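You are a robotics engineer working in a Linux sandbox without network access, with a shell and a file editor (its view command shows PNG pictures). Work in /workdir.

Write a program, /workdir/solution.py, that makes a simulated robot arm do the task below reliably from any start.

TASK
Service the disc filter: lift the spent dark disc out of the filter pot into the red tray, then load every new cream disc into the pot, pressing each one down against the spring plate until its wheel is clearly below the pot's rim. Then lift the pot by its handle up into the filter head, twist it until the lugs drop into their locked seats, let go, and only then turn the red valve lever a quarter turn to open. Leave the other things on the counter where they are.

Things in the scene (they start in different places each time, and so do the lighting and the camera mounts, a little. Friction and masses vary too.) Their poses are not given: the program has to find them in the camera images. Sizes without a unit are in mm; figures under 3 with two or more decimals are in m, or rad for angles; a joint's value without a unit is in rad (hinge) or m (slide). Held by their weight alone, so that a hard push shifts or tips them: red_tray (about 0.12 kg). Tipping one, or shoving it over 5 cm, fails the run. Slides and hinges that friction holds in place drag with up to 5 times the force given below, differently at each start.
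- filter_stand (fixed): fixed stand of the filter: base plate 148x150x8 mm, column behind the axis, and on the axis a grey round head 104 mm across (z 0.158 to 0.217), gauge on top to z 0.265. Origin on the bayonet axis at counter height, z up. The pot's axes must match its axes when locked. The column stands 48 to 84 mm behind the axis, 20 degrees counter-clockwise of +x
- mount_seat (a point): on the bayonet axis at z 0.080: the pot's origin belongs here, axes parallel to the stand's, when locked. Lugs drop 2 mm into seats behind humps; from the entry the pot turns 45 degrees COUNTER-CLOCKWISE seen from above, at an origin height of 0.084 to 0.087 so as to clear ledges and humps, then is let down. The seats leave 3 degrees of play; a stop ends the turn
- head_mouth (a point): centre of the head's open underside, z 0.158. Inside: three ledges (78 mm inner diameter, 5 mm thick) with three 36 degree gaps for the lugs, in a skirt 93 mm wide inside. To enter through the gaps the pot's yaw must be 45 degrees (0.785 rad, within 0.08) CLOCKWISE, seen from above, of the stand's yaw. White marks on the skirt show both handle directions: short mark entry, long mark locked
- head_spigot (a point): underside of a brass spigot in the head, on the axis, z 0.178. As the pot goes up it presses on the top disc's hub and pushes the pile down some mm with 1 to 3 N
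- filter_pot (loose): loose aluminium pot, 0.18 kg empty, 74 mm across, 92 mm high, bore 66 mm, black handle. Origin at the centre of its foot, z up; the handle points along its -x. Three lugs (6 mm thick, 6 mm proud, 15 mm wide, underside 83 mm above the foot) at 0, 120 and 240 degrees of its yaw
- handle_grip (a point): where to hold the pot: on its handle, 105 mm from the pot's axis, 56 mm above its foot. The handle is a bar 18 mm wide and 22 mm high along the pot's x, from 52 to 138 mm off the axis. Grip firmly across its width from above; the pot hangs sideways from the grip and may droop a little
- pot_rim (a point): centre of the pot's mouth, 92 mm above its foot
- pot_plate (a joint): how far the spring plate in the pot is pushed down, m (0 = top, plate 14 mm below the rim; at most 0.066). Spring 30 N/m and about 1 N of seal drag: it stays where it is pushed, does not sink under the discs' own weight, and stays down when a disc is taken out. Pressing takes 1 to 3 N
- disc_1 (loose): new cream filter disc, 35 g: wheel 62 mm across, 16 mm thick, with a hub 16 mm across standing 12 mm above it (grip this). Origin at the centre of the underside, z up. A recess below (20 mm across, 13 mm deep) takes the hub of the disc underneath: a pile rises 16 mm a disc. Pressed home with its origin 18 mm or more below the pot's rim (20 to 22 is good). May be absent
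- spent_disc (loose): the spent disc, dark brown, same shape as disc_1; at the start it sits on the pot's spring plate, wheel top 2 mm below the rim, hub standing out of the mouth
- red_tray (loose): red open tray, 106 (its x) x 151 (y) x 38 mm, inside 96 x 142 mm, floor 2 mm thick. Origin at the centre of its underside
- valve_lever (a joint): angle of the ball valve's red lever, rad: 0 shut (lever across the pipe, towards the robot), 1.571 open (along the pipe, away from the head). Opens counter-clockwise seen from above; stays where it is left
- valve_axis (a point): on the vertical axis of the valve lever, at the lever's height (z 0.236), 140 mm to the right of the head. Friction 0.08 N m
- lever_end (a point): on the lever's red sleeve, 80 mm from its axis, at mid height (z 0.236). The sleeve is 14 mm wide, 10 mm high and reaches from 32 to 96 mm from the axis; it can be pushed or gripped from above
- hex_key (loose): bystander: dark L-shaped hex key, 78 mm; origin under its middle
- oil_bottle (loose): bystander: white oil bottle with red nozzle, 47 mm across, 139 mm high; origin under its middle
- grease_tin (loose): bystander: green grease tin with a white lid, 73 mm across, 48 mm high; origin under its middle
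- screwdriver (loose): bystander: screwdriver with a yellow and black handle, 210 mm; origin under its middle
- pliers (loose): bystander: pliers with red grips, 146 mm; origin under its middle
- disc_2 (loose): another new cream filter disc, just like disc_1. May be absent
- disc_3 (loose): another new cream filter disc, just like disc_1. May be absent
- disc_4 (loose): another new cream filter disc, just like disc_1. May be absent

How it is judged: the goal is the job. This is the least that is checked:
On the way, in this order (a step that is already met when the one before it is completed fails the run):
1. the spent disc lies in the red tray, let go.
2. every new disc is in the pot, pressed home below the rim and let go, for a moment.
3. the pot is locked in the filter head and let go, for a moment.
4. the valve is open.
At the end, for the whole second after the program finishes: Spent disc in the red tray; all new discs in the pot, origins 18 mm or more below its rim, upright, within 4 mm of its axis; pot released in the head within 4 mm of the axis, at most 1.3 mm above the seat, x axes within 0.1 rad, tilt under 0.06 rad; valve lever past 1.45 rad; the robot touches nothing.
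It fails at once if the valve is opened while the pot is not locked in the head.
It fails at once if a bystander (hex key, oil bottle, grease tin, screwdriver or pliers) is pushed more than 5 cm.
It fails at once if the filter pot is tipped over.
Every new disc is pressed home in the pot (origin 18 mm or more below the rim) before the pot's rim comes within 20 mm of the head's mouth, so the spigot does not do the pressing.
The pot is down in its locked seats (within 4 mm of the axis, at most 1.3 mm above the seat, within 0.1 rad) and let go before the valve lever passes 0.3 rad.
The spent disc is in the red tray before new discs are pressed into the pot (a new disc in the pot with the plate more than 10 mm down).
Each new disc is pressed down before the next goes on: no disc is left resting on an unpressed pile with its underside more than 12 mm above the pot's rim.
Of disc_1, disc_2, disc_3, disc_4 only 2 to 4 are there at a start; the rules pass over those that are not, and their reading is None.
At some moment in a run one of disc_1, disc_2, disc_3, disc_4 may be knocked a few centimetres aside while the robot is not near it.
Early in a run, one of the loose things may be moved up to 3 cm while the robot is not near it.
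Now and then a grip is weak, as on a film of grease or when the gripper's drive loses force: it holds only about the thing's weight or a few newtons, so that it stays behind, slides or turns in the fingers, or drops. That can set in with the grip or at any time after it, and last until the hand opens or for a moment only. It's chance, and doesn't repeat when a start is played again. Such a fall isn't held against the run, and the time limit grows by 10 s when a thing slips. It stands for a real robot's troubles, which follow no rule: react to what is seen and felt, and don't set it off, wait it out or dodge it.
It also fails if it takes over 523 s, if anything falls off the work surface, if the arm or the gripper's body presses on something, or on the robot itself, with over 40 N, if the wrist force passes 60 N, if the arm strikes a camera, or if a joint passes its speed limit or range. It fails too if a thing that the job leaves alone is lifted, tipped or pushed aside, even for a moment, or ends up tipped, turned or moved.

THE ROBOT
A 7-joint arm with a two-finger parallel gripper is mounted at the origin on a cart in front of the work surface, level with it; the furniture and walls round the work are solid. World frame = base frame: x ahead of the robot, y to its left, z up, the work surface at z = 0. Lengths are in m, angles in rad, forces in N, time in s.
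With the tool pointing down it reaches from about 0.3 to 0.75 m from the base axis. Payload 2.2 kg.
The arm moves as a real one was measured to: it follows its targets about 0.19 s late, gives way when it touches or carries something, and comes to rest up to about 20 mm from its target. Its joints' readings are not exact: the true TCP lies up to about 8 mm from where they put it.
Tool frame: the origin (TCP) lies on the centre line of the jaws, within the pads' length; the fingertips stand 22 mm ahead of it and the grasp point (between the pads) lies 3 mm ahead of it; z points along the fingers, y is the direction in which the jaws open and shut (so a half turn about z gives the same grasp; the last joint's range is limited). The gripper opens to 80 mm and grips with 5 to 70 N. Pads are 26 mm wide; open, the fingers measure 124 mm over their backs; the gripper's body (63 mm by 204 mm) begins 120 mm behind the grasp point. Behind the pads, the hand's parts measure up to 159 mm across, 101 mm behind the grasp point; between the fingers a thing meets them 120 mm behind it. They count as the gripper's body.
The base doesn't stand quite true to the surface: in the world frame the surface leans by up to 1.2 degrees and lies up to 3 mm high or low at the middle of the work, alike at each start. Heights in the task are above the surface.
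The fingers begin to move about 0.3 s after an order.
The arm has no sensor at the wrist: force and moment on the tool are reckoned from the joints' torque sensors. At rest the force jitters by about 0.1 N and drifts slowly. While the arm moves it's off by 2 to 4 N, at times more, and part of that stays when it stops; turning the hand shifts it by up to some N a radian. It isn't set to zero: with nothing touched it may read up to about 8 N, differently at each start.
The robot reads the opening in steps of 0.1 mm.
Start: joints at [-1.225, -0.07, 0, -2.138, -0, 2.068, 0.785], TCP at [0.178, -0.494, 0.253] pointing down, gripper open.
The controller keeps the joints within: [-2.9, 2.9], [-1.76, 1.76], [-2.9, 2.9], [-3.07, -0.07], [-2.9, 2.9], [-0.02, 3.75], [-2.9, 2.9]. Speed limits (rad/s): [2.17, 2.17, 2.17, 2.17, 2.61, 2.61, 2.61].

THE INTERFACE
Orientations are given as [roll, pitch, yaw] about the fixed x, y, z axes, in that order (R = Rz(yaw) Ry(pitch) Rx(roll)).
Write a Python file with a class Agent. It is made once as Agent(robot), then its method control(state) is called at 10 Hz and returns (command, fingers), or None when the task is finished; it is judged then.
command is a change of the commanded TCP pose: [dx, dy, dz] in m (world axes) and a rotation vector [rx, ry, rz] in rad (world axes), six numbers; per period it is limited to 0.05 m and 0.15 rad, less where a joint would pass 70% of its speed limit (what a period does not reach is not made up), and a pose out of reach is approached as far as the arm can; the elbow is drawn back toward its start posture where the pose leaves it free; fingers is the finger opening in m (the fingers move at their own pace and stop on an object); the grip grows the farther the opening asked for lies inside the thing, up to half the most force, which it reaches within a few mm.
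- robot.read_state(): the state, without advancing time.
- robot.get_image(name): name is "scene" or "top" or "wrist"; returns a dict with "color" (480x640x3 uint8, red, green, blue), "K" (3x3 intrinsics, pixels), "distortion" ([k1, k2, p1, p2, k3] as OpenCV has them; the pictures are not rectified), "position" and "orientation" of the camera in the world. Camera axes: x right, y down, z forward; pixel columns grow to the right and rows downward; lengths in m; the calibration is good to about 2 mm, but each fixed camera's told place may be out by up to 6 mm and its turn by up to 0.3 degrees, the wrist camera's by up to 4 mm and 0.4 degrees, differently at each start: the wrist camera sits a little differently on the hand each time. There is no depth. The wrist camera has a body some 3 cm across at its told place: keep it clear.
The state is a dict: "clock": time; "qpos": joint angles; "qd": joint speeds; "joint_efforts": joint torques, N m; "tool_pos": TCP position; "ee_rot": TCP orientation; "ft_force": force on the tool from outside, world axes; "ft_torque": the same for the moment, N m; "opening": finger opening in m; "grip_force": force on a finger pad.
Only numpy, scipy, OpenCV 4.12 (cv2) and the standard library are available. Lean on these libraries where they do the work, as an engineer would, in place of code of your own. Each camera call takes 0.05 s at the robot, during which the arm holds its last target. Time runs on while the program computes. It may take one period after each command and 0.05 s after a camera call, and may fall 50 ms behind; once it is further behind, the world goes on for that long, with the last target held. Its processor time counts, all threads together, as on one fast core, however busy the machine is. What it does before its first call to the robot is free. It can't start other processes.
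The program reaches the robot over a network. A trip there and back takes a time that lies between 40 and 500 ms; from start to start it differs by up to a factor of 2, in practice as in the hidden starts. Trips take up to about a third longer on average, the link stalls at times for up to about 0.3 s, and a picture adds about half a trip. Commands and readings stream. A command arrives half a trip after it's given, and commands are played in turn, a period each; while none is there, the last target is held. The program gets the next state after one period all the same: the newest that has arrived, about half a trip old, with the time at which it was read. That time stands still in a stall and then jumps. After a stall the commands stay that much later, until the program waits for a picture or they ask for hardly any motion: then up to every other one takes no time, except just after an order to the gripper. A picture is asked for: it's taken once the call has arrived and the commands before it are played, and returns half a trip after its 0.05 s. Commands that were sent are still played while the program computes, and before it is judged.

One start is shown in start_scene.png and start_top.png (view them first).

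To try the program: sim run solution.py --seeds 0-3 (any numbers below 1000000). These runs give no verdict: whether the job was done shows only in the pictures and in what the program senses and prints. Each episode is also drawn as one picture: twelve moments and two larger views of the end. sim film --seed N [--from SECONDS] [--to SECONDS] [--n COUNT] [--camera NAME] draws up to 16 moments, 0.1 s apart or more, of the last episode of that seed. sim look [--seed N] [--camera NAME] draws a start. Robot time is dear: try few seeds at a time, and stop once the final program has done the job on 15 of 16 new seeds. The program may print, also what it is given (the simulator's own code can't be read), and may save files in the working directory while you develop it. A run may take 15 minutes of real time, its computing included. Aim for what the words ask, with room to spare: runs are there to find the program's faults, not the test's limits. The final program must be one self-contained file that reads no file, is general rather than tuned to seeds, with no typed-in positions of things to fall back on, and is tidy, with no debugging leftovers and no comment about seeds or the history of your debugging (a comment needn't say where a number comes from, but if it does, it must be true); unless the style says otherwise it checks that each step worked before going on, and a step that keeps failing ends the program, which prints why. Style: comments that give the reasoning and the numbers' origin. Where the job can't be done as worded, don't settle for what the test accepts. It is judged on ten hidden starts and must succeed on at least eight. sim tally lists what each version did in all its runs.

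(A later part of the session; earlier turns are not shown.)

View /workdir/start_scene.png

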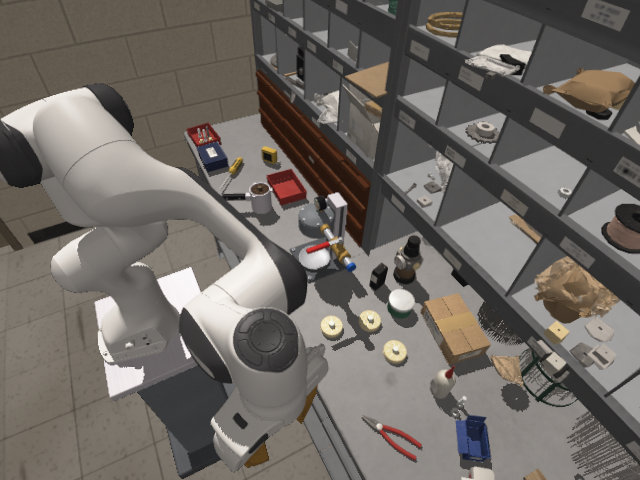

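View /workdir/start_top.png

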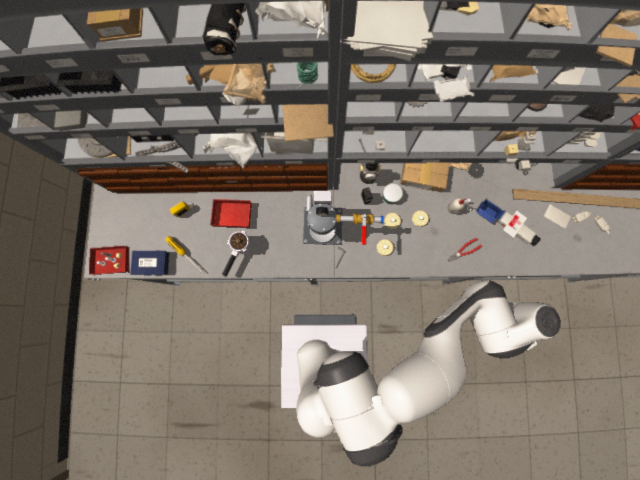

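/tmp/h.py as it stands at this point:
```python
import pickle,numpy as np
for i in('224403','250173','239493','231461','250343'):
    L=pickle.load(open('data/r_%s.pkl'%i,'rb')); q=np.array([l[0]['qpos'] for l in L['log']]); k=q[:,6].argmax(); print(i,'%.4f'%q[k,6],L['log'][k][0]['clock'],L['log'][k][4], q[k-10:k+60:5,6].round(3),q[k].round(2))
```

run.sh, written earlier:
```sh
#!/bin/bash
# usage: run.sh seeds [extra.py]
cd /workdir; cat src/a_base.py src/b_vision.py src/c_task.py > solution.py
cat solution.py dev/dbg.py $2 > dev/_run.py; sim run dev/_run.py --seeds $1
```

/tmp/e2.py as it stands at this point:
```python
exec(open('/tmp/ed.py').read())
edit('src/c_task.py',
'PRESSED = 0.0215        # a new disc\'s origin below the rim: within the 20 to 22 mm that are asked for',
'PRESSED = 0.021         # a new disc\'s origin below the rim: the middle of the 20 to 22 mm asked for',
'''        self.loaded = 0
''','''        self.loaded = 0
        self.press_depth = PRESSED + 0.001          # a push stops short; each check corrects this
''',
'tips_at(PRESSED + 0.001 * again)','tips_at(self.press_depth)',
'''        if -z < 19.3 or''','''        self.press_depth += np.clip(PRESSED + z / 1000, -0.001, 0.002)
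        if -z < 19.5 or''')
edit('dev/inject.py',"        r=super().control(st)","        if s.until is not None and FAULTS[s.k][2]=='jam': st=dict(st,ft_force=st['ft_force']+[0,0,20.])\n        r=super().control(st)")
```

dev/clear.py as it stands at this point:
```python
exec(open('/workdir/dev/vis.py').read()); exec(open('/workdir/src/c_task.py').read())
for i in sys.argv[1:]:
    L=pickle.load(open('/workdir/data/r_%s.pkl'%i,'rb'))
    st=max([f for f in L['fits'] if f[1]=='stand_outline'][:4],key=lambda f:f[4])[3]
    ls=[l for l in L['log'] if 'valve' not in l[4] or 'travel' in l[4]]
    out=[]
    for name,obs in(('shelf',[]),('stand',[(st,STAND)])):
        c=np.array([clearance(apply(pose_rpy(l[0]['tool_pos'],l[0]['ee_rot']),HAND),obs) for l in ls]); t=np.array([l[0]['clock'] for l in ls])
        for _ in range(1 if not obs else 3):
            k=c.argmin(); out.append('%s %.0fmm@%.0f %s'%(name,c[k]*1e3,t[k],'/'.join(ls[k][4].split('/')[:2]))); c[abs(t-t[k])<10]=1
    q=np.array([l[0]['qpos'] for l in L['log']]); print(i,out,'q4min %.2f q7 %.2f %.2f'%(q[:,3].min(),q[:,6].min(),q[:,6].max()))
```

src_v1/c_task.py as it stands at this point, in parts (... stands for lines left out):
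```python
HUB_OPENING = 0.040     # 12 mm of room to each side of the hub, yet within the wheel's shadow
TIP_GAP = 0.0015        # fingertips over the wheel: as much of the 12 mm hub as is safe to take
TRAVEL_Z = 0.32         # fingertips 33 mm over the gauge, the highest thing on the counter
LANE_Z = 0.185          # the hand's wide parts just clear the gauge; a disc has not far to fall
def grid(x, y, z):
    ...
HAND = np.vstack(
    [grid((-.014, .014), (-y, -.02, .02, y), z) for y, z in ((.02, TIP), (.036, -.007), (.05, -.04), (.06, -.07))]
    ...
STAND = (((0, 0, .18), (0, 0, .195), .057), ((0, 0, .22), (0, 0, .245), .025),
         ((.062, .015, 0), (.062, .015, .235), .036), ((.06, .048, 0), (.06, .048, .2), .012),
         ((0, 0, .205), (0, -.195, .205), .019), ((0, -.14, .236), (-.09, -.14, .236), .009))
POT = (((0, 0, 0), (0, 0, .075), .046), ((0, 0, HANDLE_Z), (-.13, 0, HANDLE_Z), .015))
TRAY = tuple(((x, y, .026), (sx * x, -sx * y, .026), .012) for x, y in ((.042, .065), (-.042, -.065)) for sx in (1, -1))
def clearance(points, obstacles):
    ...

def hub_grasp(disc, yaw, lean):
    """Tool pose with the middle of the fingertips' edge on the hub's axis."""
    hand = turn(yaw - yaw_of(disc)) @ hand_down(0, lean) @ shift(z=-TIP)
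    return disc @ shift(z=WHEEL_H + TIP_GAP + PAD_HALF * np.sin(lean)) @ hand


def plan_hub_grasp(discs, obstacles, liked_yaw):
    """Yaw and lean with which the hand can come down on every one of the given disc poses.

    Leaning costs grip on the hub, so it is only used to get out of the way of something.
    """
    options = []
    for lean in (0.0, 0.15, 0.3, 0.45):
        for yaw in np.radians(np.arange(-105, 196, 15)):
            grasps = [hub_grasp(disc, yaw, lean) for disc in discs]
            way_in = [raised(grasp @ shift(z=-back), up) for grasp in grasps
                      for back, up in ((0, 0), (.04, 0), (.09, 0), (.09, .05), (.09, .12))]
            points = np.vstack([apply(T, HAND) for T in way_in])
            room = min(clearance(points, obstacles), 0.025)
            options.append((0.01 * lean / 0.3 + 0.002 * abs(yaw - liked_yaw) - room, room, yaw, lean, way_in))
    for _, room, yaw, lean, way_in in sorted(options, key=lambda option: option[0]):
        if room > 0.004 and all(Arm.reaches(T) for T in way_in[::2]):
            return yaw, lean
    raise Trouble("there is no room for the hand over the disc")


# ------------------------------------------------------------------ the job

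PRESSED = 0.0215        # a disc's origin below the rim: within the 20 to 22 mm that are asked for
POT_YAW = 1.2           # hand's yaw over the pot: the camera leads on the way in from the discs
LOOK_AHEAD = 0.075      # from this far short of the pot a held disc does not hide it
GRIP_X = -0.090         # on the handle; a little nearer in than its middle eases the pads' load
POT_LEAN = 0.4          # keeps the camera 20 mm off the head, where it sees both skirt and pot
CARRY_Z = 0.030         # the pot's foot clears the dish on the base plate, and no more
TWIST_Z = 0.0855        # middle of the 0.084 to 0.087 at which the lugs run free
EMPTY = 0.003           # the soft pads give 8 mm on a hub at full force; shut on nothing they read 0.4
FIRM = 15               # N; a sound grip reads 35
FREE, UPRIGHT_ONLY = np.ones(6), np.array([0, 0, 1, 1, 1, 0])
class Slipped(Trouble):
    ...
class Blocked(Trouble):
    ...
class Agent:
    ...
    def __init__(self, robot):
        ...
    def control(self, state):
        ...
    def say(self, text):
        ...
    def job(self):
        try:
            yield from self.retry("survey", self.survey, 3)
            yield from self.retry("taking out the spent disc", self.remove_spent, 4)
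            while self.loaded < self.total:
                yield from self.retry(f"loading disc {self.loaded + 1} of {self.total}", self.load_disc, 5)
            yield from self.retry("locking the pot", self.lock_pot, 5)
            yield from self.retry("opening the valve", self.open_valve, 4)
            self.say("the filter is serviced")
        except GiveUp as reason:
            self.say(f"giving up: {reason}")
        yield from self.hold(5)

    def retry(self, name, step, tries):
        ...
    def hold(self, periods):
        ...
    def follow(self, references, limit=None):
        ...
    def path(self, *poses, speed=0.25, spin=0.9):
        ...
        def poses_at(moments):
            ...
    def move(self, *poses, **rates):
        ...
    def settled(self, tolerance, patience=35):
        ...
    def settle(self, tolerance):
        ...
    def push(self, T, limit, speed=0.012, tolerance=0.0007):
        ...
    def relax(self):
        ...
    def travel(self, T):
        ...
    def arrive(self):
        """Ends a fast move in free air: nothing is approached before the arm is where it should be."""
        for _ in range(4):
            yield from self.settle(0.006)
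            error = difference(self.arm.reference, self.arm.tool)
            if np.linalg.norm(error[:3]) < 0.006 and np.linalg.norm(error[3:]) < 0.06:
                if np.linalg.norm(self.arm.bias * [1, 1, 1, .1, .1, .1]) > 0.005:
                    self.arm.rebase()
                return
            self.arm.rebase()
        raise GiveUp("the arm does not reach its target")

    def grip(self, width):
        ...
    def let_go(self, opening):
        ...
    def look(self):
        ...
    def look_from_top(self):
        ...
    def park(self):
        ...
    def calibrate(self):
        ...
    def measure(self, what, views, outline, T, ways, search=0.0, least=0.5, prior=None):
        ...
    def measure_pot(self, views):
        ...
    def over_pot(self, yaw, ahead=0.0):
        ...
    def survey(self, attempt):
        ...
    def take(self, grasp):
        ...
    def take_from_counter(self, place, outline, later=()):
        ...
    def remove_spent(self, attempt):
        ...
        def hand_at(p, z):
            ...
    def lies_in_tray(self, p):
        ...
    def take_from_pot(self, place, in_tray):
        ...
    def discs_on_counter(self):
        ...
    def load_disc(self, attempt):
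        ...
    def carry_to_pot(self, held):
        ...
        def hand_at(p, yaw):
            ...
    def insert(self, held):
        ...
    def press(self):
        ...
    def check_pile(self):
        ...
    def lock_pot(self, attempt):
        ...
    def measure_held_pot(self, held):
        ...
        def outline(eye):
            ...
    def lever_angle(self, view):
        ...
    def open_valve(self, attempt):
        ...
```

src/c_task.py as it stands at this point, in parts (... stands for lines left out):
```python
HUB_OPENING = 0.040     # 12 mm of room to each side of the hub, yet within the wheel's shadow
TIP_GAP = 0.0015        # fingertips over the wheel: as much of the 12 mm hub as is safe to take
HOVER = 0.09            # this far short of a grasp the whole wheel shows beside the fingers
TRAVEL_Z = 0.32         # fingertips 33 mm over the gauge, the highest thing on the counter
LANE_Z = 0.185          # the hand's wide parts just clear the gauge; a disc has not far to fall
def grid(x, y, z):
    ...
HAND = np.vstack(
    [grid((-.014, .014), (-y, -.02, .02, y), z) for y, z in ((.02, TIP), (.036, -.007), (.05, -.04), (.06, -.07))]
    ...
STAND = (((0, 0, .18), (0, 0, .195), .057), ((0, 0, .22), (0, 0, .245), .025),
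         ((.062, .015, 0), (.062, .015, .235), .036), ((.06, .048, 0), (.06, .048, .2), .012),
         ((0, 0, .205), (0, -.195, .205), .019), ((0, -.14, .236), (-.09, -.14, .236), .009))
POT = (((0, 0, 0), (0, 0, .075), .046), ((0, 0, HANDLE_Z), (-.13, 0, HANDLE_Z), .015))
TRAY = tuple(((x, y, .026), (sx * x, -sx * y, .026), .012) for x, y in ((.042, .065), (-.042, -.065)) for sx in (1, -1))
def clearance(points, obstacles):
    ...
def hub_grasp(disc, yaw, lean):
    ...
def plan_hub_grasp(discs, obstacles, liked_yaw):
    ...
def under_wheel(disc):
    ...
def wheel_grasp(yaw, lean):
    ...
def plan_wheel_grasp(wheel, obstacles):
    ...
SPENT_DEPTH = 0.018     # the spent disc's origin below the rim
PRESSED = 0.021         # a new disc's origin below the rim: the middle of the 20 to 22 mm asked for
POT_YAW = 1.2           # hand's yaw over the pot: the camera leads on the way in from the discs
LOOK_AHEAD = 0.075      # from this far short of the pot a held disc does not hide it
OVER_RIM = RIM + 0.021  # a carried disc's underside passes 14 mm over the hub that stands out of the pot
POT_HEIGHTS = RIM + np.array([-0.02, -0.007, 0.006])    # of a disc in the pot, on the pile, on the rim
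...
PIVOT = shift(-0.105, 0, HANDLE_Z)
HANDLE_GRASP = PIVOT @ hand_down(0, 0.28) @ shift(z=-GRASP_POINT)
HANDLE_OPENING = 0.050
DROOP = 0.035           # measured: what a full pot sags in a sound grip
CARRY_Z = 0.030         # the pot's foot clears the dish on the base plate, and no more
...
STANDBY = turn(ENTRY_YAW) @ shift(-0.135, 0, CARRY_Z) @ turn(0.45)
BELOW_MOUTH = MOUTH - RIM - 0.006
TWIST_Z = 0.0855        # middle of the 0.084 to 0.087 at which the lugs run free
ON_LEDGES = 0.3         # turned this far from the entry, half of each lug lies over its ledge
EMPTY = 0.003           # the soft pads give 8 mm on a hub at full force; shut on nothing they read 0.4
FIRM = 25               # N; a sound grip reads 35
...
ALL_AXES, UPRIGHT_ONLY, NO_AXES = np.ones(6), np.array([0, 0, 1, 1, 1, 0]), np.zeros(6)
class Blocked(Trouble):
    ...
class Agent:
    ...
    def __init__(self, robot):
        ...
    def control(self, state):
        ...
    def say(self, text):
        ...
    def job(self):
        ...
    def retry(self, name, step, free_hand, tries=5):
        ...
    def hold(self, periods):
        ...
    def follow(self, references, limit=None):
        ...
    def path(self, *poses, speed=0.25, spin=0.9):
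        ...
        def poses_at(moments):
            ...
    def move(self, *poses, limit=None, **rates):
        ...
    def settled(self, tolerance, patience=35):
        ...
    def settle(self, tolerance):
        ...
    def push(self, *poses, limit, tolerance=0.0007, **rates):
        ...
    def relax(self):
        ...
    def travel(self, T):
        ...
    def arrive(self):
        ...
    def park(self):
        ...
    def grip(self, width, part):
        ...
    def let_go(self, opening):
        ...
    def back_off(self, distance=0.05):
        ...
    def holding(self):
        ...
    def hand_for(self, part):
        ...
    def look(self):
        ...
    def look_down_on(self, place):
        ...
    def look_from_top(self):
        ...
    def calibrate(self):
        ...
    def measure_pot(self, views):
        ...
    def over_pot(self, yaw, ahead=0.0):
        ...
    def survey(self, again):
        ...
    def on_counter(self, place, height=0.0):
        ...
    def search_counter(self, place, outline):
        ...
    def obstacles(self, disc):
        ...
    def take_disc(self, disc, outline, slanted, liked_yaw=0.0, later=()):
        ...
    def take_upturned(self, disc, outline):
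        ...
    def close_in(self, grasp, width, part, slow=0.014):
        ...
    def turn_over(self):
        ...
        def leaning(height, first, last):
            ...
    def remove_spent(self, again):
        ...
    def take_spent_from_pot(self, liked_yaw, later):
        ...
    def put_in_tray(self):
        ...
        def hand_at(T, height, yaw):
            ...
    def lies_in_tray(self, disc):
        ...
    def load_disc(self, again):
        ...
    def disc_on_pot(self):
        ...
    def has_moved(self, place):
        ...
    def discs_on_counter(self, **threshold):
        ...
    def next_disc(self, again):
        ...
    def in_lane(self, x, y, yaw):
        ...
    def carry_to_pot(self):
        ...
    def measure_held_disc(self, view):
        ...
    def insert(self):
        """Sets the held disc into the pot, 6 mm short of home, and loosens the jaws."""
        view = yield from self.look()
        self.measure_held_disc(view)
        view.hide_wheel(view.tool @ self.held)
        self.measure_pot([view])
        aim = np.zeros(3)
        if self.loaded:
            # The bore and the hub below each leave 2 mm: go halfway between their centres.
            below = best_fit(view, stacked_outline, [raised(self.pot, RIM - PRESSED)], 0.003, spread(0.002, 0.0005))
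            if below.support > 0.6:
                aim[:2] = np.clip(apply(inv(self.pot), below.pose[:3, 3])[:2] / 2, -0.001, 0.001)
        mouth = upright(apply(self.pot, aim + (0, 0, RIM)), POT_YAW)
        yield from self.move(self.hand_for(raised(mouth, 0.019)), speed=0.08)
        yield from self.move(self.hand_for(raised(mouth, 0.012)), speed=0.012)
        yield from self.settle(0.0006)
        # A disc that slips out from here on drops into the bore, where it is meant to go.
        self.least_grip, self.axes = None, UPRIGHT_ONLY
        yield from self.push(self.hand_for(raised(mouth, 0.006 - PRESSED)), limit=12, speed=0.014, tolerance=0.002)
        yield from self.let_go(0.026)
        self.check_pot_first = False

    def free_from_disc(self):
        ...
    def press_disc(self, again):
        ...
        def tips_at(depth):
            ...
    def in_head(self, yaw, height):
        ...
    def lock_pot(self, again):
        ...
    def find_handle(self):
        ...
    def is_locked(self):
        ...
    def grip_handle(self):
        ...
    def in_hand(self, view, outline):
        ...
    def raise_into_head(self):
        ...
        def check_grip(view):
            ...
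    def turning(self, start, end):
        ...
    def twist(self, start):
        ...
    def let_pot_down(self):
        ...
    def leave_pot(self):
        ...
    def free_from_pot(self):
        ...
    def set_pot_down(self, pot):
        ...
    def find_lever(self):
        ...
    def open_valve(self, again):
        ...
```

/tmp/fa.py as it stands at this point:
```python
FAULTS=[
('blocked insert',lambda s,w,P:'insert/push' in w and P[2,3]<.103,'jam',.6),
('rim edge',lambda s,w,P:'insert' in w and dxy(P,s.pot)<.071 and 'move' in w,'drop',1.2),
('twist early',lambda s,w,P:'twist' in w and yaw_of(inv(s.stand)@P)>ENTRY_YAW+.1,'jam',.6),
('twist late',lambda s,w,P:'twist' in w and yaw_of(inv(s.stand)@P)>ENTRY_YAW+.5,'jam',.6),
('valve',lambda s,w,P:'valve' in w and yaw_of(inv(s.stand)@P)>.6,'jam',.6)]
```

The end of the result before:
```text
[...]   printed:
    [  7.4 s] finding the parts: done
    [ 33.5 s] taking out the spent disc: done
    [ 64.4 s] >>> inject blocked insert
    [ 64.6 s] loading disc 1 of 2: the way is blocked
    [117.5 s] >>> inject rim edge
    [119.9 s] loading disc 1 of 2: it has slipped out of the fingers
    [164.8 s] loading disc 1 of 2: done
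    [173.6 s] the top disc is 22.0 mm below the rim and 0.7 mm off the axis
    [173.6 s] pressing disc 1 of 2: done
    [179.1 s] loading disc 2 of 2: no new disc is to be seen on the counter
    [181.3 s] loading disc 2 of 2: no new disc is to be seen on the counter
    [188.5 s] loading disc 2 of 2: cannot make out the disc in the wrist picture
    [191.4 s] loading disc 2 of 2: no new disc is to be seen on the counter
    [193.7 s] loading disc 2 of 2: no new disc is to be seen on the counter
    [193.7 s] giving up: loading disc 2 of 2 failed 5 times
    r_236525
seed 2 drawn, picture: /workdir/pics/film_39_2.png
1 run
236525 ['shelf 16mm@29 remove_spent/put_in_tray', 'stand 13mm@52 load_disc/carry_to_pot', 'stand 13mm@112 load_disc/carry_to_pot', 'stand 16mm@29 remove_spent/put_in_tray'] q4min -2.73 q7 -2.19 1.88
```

```bash
cd /workdir && python3 dev/show.py 236525 views 100 190; python3 dev/show.py 236525 log 64 84 10 | cut -c1-150
```

View /tmp/a.png

```text
 64.2 [428.7 310.6 145.7] e [0.3 0.3 3.8] [-1  0  1] b [-0.2  0.9  0.8] F [-2.3 -0.4 -3.8] 11.1 35 load_disc/insert/push/follow
 65.2 [428.7 310.6 168.8] e [ -0.4  -0.3 -25.7] [-1  1  1] b [0.1 0.  0.2] F [-1.3  0.6 -3.2] 11.1 35 free_from_disc/move/follow
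 66.2 [424.6 278.5 185. ] e [ 5.5 31.8 -5.1] [   0   -1 -253] b [0.1 0.  0.2] F [-1.3  1.6 -6.9] 11.1 35 free_from_disc/move/follow
 67.2 [410.6 171.6 185. ] e [12.8 77.5 -0.7] [  -2   11 -619] b [0.1 0.  0.2] F [-1.4  2.5 -5. ] 11.1 35 free_from_disc/move/follow
 68.2 [397.5  71.  185. ] e [12.  68.4 -0.5] [  -5    7 -561] b [0.1 0.  0.2] F [-2.7  0.7 -4.8] 11.1 35 free_from_disc/move/follow
 69.2 [396.7  64.6 185. ] e [ 0.7 -0.3 -0.3] [  4   2 -10] b [-0.3  0.2  0.2] F [-0.6 -0.8 -5.9] 11.1 35 om_disc/arrive/settle/follow
 70.2 [396.7  64.6 185. ] e [-0.8  0.9 -0. ] [1 2 3] b [ 0.3 -0.8  0.4] F [-2.3 -2.1 -4.9] 11.1 35 om_disc/arrive/settle/follow
 71.2 [396.7  64.6 173.1] e [-0.3  0.  11.8] [0 2 2] b [ 0.4 -0.8  0.4] F [-2.3 -1.8 -3.9] 11.1 35 free_from_disc/move/follow
 72.2 [396.7  64.6  78. ] e [-0.7  0.4 69.9] [ 2 -2  2] b [ 0.4 -0.8  0.4] F [-1.6 -1.3  0.6] 11.1 35 free_from_disc/move/follow
 73.2 [396.7  64.6  59.2] e [-1.  0.  7.] [0 2 2] b [ 0.4 -0.8  0.4] F [-2.4 -1.  -2.8] 11.1 35 free_from_disc/push/follow
 74.2 [396.7  64.6  48.1] e [ 0.1 -0.2  7.9] [0 0 2] b [ 0.7 -0.7  0.5] F [-3.  -0.7 -1.5] 11.1 35 free_from_disc/push/follow
 75.2 [396.7  64.6  48.1] e [-0.  -0.3  0.5] [-1  2  2] b [ 0.7 -0.7  0.5] F [-3.2 -0.4 -2.1] 11.1 35 /back_off/let_go/hold/follow
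 76.2 [396.7  64.6  58.1] e [ 0.3 -0.2 -9.4] [-1  0  2] b [-0.   0.  -0.1] F [-3.2 -0.8 -1.6] 40.0 0 om_disc/back_off/move/follow
 77.2 [396.7  64.6 132.4] e [  2.2   1.3 -58. ] [1 4 3] b [-0.   0.  -0.1] F [-2.4 -1.8 -6. ] 40.0 0 k_down_on/travel/move/follow
 78.2 [396.2  66.9 320. ] e [   6.4    0.8 -128.3] [ 4 13 34] b [-0.   0.  -0.1] F [-2.9 -3.1 -7. ] 76.4 0 k_down_on/travel/move/follow
 79.2 [383.1 131.7 320. ] e [ 12.  -51.8  -0.2] [  3  -6 684] b [-0.   0.  -0.1] F [-2.1 -1.9 -4.9] 80.0 0 k_down_on/travel/move/follow
 80.2 [367.9 206.6 320. ] e [  9.6 -53.7  -0.9] [ -2  -7 705] b [-0.   0.  -0.1] F [-3.4 -1.5 -5.3] 80.0 0 k_down_on/travel/move/follow
 81.2 [352.9 280.7 320. ] e [ 12.6 -58.3  -0.3] [ -5  -4 709] b [-0.   0.  -0.1] F [-0.7 -1.5 -4.1] 80.0 0 k_down_on/travel/move/follow
 82.2 [346.6 311.6 320. ] e [  1.4 -17.9   0.1] [  1   5 205] b [-0.   0.  -0.1] F [-1.3 -2.1 -5.5] 80.0 0 /travel/arrive/settle/follow
 83.2 [346.6 311.6 320. ] e [ 0.6 -1.3 -0.4] [-2  0  1] b [1.  0.8 0.2] F [-1.9  0.2 -5.2] 80.0 0 /travel/arrive/settle/follow
```

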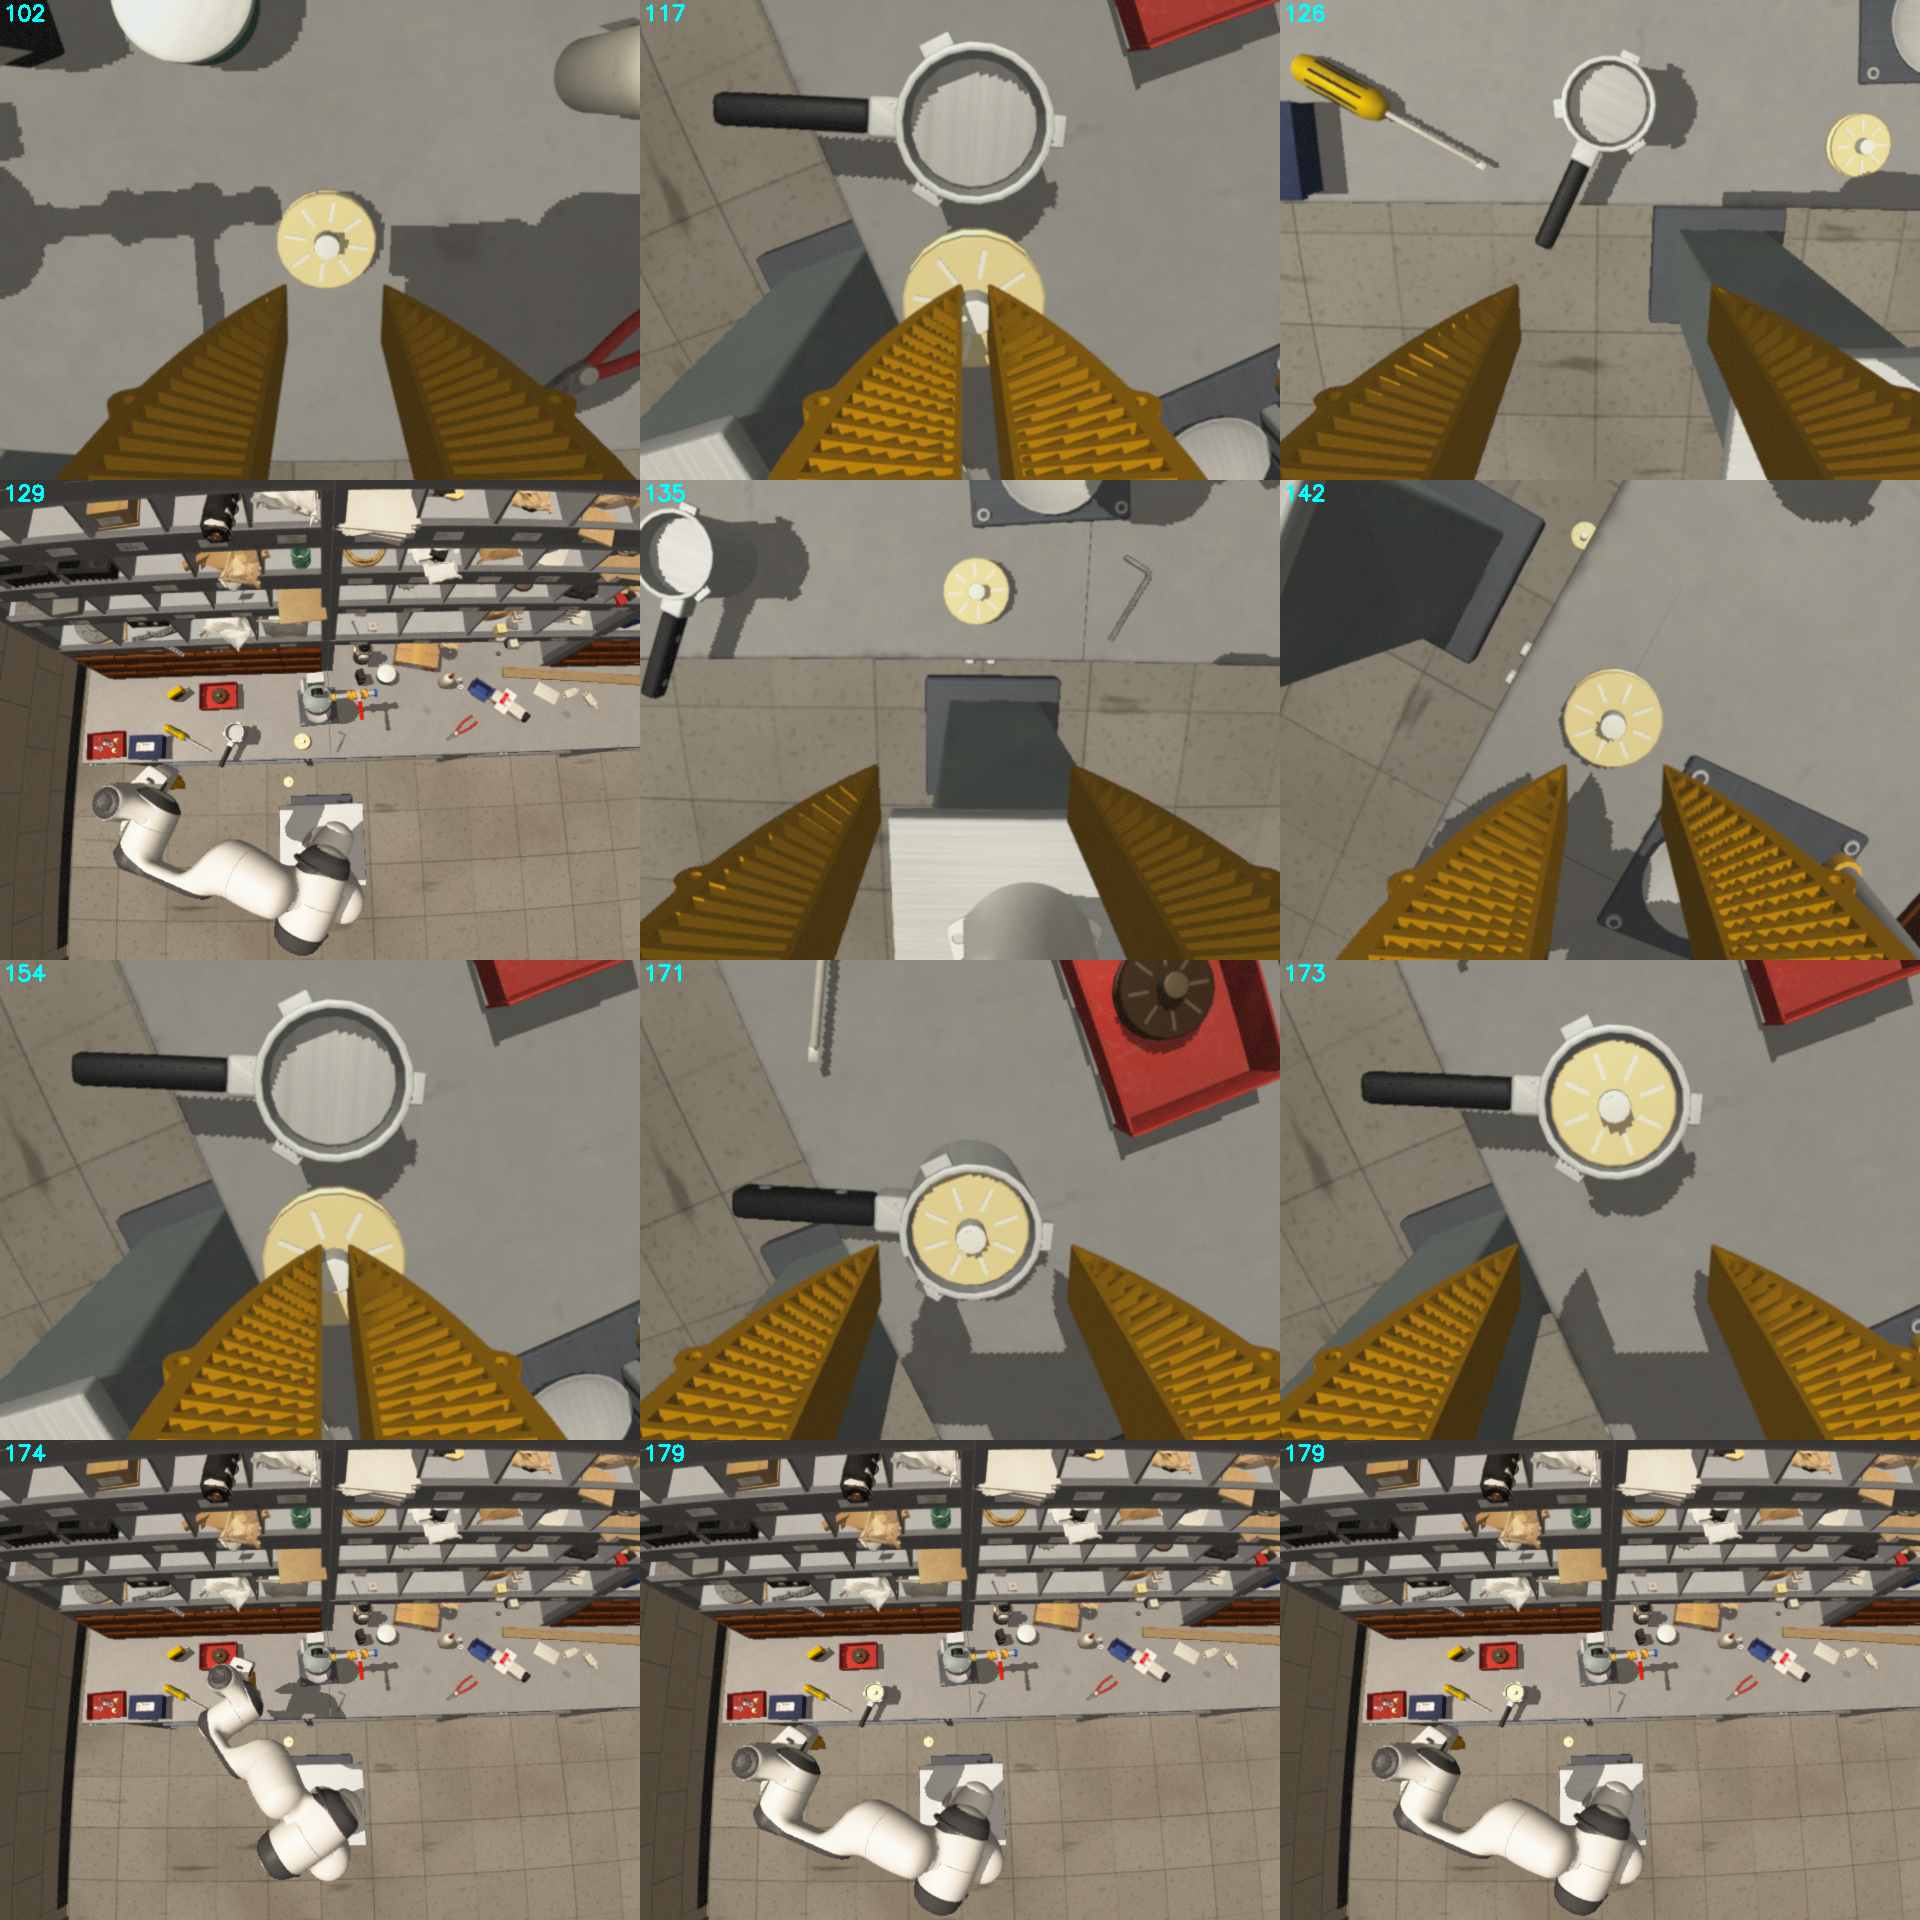

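```bash
cd /workdir && cat > /tmp/e2.py <<'E'
exec(open('/tmp/ed.py').read())
edit('src/c_task.py',
('POT_YAW = 1.2','LOOK_AHEAD ='),
'''# A disc that slips out over the rim bounces back the way it came.  So the hand comes in along the
# counter, not from its edge, with the camera leading.
POT_YAW = 1.6
''',
'raised(mouth, 0.019)), speed=0.08','raised(mouth, 0.019)), speed=0.12')
E
python3 /tmp/e2.py
cat > /tmp/fa.py <<'E'
FAULTS=[
('twist early',lambda s,w,P:'twist' in w and yaw_of(inv(s.stand)@P)>ENTRY_YAW+.1,'jam',.6),
('twist late',lambda s,w,P:'twist' in w and yaw_of(inv(s.stand)@P)>ENTRY_YAW+.5,'jam',.6),
('valve',lambda s,w,P:'valve' in w and yaw_of(inv(s.stand)@P)>.6,'jam',.6)]
_A3=Agent
class Agent(_A3):
    done=False
    def load_disc(s,again):
        if s.loaded==1 and not s.done:
            s.done=True
            p=s.discs_on_counter()[0]; d=upright(s.on_counter(p))
            s.fingers=HUB_OPENING
            yield from s.travel(hub_grasp(d,.25,-.45)@shift(z=-HOVER))
            f=best_fit((yield from s.look()),disc_outline,[d],.03,spread(.01,.006,.01)).pose
            yield from s.close_in(hub_grasp(f,.25,-.45),.016,facing(f,.25))
            c=s.held@shift(z=.008)
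            def at(z,l): return shift(.45,-.33,s.pot[2,3]+z)@turn(.25)@pose(rotvec=(0,-l,0))@inv(c)
            yield from s.move(raised(s.arm.reference,.06),*[at(.07,l) for l in np.linspace(0,1.9,7)],at(.036,1.9),spin=.5,speed=.1)
            yield from s.arrive(); yield from s.back_off()
            yield from s.move(*[shift(.43,-.33,.14)@hand_down(.25,l) for l in (1.2,.8,.4,0)],spin=.5)
            s.say('>>> disc laid over')
        yield from super().load_disc(again)
E
cat dev/inject.py /tmp/fa.py > /tmp/xa.py; dev/run.sh 2 /tmp/xa.py 2>&1; python3 dev/clear.py 236525
```

```text
seed 2: stopped at 78.14 s: the arm or the gripper's body pressed on something with over 40 N (arm wrist2 on rack_bay_2_c8) (78.14 s, 1.69 s of it while the program computed)
  peaks (forces smoothed over 0.04 s; joint_speed as a share of its limit): {'wrist_N': 3.68, 'joint_speed': 0.48}
  printed:
    [  7.5 s] finding the parts: done
    [ 33.5 s] taking out the spent disc: done
    [ 64.5 s] loading disc 1 of 2: done
    [ 73.3 s] the top disc is 21.7 mm below the rim and 0.7 mm off the axis
    [ 73.3 s] pressing disc 1 of 2: done
seed 2 drawn, picture: /workdir/pics/film_40_2.png
1 run
236525 ['shelf 16mm@29 remove_spent/put_in_tray', 'stand 13mm@52 load_disc/carry_to_pot', 'stand 13mm@112 load_disc/carry_to_pot', 'stand 16mm@29 remove_spent/put_in_tray'] q4min -2.73 q7 -2.19 1.88
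```

```bash
cd /workdir && sed -i 's/s.loaded==1 and not s.done/not s.done/; s/p=s.discs_on_counter()\[0\]/p=min(s.discs_on_counter(),key=lambda p:p[0])/' /tmp/fa.py; cat dev/inject.py /tmp/fa.py > /tmp/xa.py; dev/run.sh 2 /tmp/xa.py 2>&1; python3 dev/clear.py 236525
```

```text
seed 2: ran (278.82 s, 4.93 s of it while the program computed)
  peaks (forces smoothed over 0.04 s; joint_speed as a share of its limit): {'wrist_N': 3.95, 'joint_speed': 0.43}
  printed:
    [  7.4 s] finding the parts: done
    [ 33.5 s] taking out the spent disc: done
    [ 48.0 s] loading disc 1 of 2: the fingers closed to 0.4 mm
    [ 86.8 s] loading disc 1 of 2: done
    [ 95.6 s] the top disc is 21.6 mm below the rim and 0.7 mm off the axis
    [ 95.6 s] pressing disc 1 of 2: done
    [132.2 s] loading disc 2 of 2: done
    [140.6 s] the top disc is 20.8 mm below the rim and 1.0 mm off the axis
    [140.6 s] pressing disc 2 of 2: done
    [176.8 s] >>> inject twist early
    [177.0 s] locking the pot: the way is blocked
    [224.2 s] >>> inject twist late
    [224.3 s] locking the pot: the way is blocked
    [231.8 s] the pot hangs -0.349 rad and +0.1 mm from its seat
    [253.3 s] the pot hangs +0.022 rad and -1.8 mm from its seat
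    [253.3 s] locking the pot: done
    [268.3 s] >>> inject valve
    [276.5 s] the lever stands at 1.56 rad
    [276.5 s] opening the valve: done
    [276.5 s] the filter is serviced
    r_236525
seed 2 drawn, picture: /workdir/pics/film_41_2.png
1 run
236525 ['shelf 7mm@40 load_disc/travel', 'stand 7mm@40 load_disc/travel', 'stand 13mm@73 load_disc/load_disc', 'stand 14mm@117 load_disc/load_disc'] q4min -2.89 q7 -1.78 2.76
```

```bash
cd /workdir && cat > /tmp/e2.py <<'E'
exec(open('/tmp/ed.py').read())
edit('src/c_task.py',
('    """Tool pose with the middle of the fingertips','def plan_hub_grasp'),
'''    """Tool pose with the fingertips' edge across the hub's axis.  A leaning hand takes the hub
    6 mm towards the pads' lower corner; in their middle it would be squeezed out."""
    aside = 0.006 * np.sign(lean)
    height = WHEEL_H + TIP_GAP + (PAD_HALF - abs(aside)) * abs(np.sin(lean))
    return facing(disc, yaw) @ shift(z=height) @ hand_down(0, lean) @ shift(aside, 0, -TIP)


''')
E
python3 /tmp/e2.py; cat > /tmp/h.py <<'E'
exec(open('/workdir/dev/vis.py').read()); exec(open('/workdir/src/c_task.py').read())
for l in(.45,-.3,0): print(apply(hub_grasp(np.eye(4),0,l),[(-.013,0,TIP),(.013,0,TIP)]).round(4))
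E
python3 /tmp/h.py
python3 - <<'E'
s=open('/tmp/fa.py').read(); i=s.index('_A3=')
open('/tmp/fa.py','w').write('''FAULTS=[
('pot weak carry',lambda s,w,P:'raise_into' in w and dxy(P,s.pot)>.04,'weak',30),
('pot drop',lambda s,w,P:'raise_into_head/push' in w and P[2,3]>.075,'drop',1.5)]
'''+s[i:])
E
cat dev/inject.py /tmp/fa.py > /tmp/xa.py; dev/run.sh 2 /tmp/xa.py 2>&1; python3 dev/clear.py 236525
```

```text
[[-0.0063 -0.      0.0175]
 [ 0.0171  0.      0.0288]]
[[-0.0182  0.      0.0252]
 [ 0.0067 -0.      0.0175]]
[[-0.013   0.      0.0175]
 [ 0.013   0.      0.0175]]
seed 2: ran (128.27 s, 3.1 s of it while the program computed)
  peaks (forces smoothed over 0.04 s; joint_speed as a share of its limit): {'wrist_N': 2.31, 'joint_speed': 0.41}
  printed:
    [  7.5 s] finding the parts: done
    [ 33.7 s] taking out the spent disc: done
    [ 62.0 s] >>> disc laid over
    [ 96.1 s] loading disc 1 of 2: done
    [104.9 s] the top disc is 21.7 mm below the rim and 0.8 mm off the axis
    [104.9 s] pressing disc 1 of 2: done
    [110.9 s] loading disc 2 of 2: no new disc is to be seen on the counter
    [112.5 s] loading disc 2 of 2: no new disc is to be seen on the counter
    [114.7 s] loading disc 2 of 2: no new disc is to be seen on the counter
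    [121.8 s] loading disc 2 of 2: cannot make out the disc in the wrist picture
    [124.6 s] loading disc 2 of 2: no new disc is to be seen on the counter
    [124.6 s] giving up: loading disc 2 of 2 failed 5 times
    r_236525
seed 2 drawn, picture: /workdir/pics/film_42_2.png
1 run
236525 ['shelf 11mm@40 load_disc/travel', 'stand 1mm@50 load_disc/move', 'stand 13mm@83 load_disc/load_disc', 'stand 16mm@40 load_disc/travel'] q4min -2.65 q7 -2.19 1.88
```

```bash
cd /workdir && sim film --seed 2 --from 46 --to 61 --n 16 --camera wrist
```

View /workdir/pics/film_42_2.png

```text
picture: /workdir/pics/part_4_2.png
```

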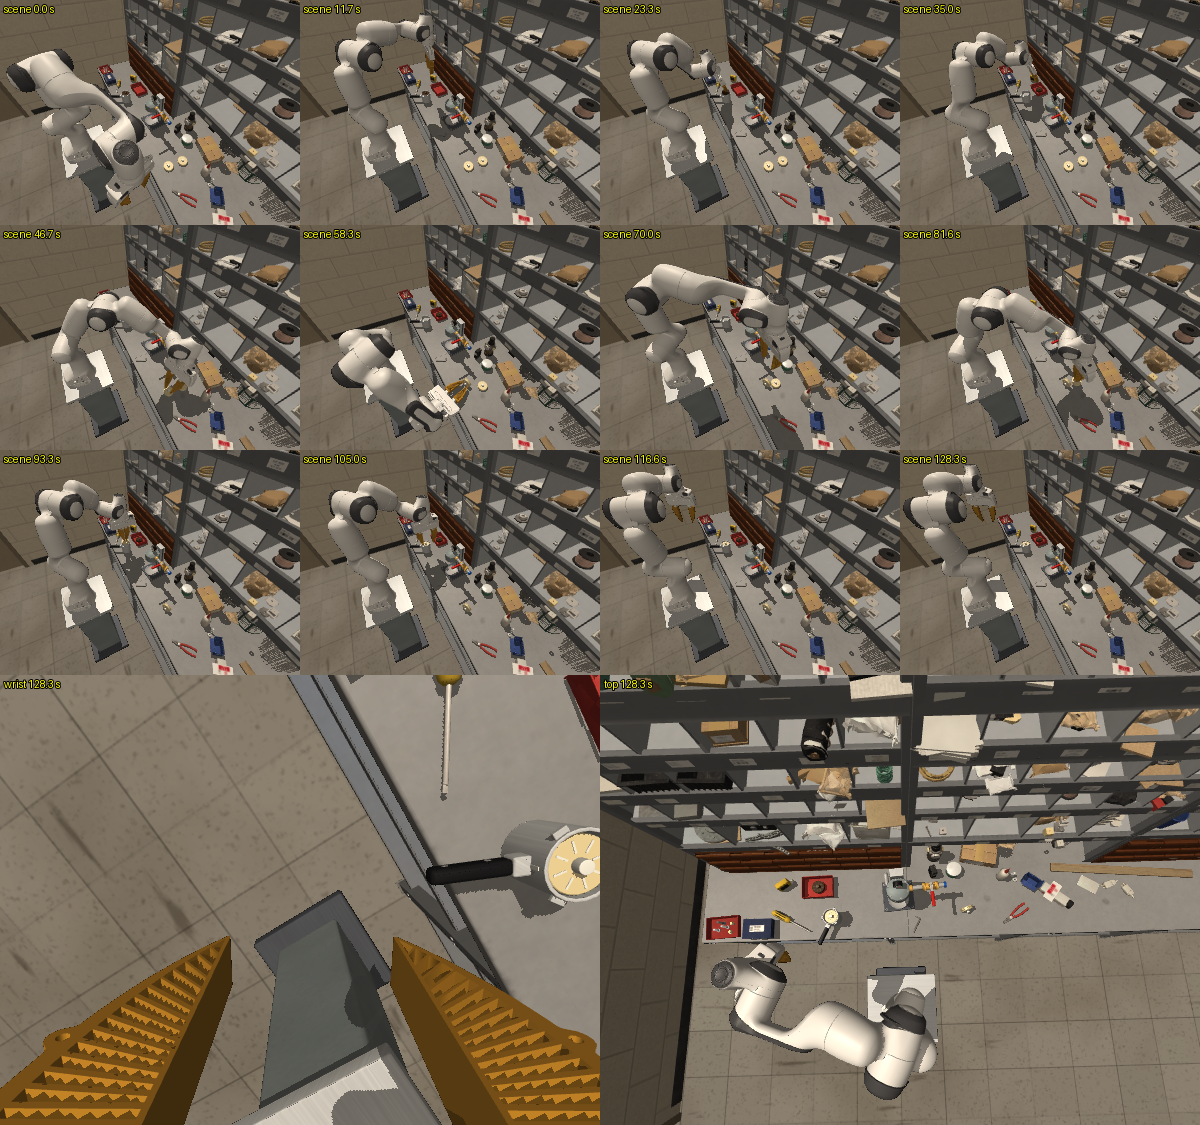

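```bash
cd /workdir && cat > /tmp/xb.py <<'E'
_A3=Agent
class Agent(_A3):
    def job(s):
        yield from s.survey(False)
        p=min(s.discs_on_counter(),key=lambda p:p[0]); d=upright(s.on_counter(p))
        s.fingers=HUB_OPENING
        yield from s.travel(hub_grasp(d,.1,-.45)@shift(z=-HOVER))
        f=best_fit((yield from s.look()),disc_outline,[d],.03,spread(.01,.006,.01)).pose
        yield from s.close_in(hub_grasp(f,.1,-.45),.016,facing(f,.1))
        c=s.held@shift(z=.008)
        def at(z,l): return shift(.44,-.35,s.pot[2,3]+z)@turn(.25)@pose(rotvec=(0,-l,0))@inv(c)
        yield from s.move(raised(s.arm.reference,.04),*[at(.07,l) for l in np.linspace(0.3,2.25,7)],at(.05,2.25),spin=.5,speed=.1)
        yield from s.arrive(); yield from s.back_off()
        yield from s.move(*[shift(.39,-.36,.14)@hand_down(.25,l) for l in (1.6,1.2,.8,.4,0)],spin=.5)
        s.say('>>> disc laid over')
        place=np.array([.42,-.355,0])
        for k in range(3):
          try:
            disc=yield from s.search_counter(place,disc_outline); s.say(str(disc[:3,2:].T.round(3)))
            if not upside_down(disc): break
            yield from s.take_upturned(disc,disc_outline); s.say('gripped')
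            place=yield from s.turn_over(); s.say('turned')
          except Trouble as t: s.say(str(t)); s.least_grip=None; yield from s.back_off()
E
dev/run.sh 2 /tmp/xb.py 2>&1; python3 dev/clear.py 236525
```

```text
seed 2: stopped at 38.57 s: the arm or the gripper's body pressed on something with over 40 N (gripper body/arm wrist3 on worktop_c0) (38.57 s, 0.53 s of it while the program computed)
  peaks (forces smoothed over 0.04 s; joint_speed as a share of its limit): {'wrist_N': 41.51, 'joint_speed': 0.44}
seed 2 drawn, picture: /workdir/pics/film_43_2.png
1 run
236525 ['shelf 11mm@40 load_disc/travel', 'stand 1mm@50 load_disc/move', 'stand 13mm@83 load_disc/load_disc', 'stand 16mm@40 load_disc/travel'] q4min -2.65 q7 -2.19 1.88
```

```bash
cd /workdir && cat > /tmp/e2.py <<'E'
exec(open('/tmp/ed.py').read())
edit('src/c_task.py',
('        for _ in range(4):\n            yield from self.settle(0.006)','    def park'),
'''        def catch_up():
            for _ in range(4):
                yield from self.settled(0.006)
                error = difference(self.arm.reference, self.arm.tool)
                there = np.linalg.norm(error[:3]) < 0.006 and np.linalg.norm(error[3:]) < 0.06
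                if not there or np.linalg.norm(self.arm.bias * [1, 1, 1, .1, .1, .1]) > 0.005:
                    self.arm.rebase()
                if there:
                    return
            raise GiveUp("the arm does not reach its target")

        yield from self.follow(catch_up(), limit=18)

''','except GiveUp as reason','except (GiveUp, Trouble) as reason')
s=open('/tmp/xb.py').read()
a=s.index("        s.fingers=HUB_OPENING"); b=s.index("        s.say('>>>")
s=s[:a]+'''        s.fingers=OPEN
        yield from s.travel(hub_grasp(d,.25,0)@shift(z=-HOVER))
        f=best_fit((yield from s.look()),disc_outline,[d],.03,spread(.01,.006,.01)).pose; f=upright(f[:3,3],.25)
        g=lambda h,l: raised(f,h)@hand_down(0,l)@shift(0.004,0,.004-TIP)
        yield from s.move(*[g(.06,l) for l in (0,.4,.8,1.1)],spin=.5); yield from s.arrive()
        yield from s.move(g(.03,1.1),speed=.05); yield from s.push(g(.012,1.1),limit=9,speed=.02)
        yield from s.grip(.062,f)
        c=s.held@shift(z=.008)
        def at(z,l): return shift(.385,-.35,s.pot[2,3]+z)@turn(.25)@pose(rotvec=(0,l,0))@inv(c)
        yield from s.move(raised(s.arm.reference,.04),*[at(.05,l) for l in np.linspace(0,1.88,7)],at(.0345,1.88),spin=.5,speed=.1)
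        yield from s.arrive(); yield from s.move(shift(.008)@s.arm.reference,speed=.02); yield from s.let_go(OPEN)
        yield from s.move(*[shift(.38,-.35,.12)@hand_down(.25,l) for l in (-.7,-.4,0)],spin=.5)
'''+s[b:].replace('.42,-.355','.41,-.345')
open('/tmp/xb.py','w').write(s)
E
python3 /tmp/e2.py; dev/run.sh 2 /tmp/xb.py 2>&1; python3 dev/clear.py 236525
```

```text
seed 2: ran (193.02 s, 2.8 s of it while the program computed)
  peaks (forces smoothed over 0.04 s; joint_speed as a share of its limit): {'wrist_N': 3.85, 'joint_speed': 0.42}
  printed:
    [ 33.3 s] >>> disc laid over
    [ 37.1 s] [[-0.486 -0.139 -0.863]
     [ 0.434 -0.344  0.035]]
    [ 47.6 s] the grip holds only 2 N
    [ 50.1 s] gripped
    [ 86.0 s] turned
    [ 89.3 s] [[-0.153  0.359 -0.921]
     [ 0.4   -0.372  0.029]]
    [102.4 s] gripped
    [141.4 s] turned
    [145.1 s] [[-0.459 -0.207 -0.864]
     [ 0.422 -0.352  0.035]]
    [155.6 s] gripped
    [191.2 s] turned
    r_236525
seed 2 drawn, picture: /workdir/pics/film_44_2.png
1 run
236525 ['shelf -3mm@189 move/follow', 'stand -3mm@189 move/follow', 'stand -3mm@139 move/follow', 'stand -3mm@84 move/follow'] q4min -2.58 q7 -2.08 0.79
```

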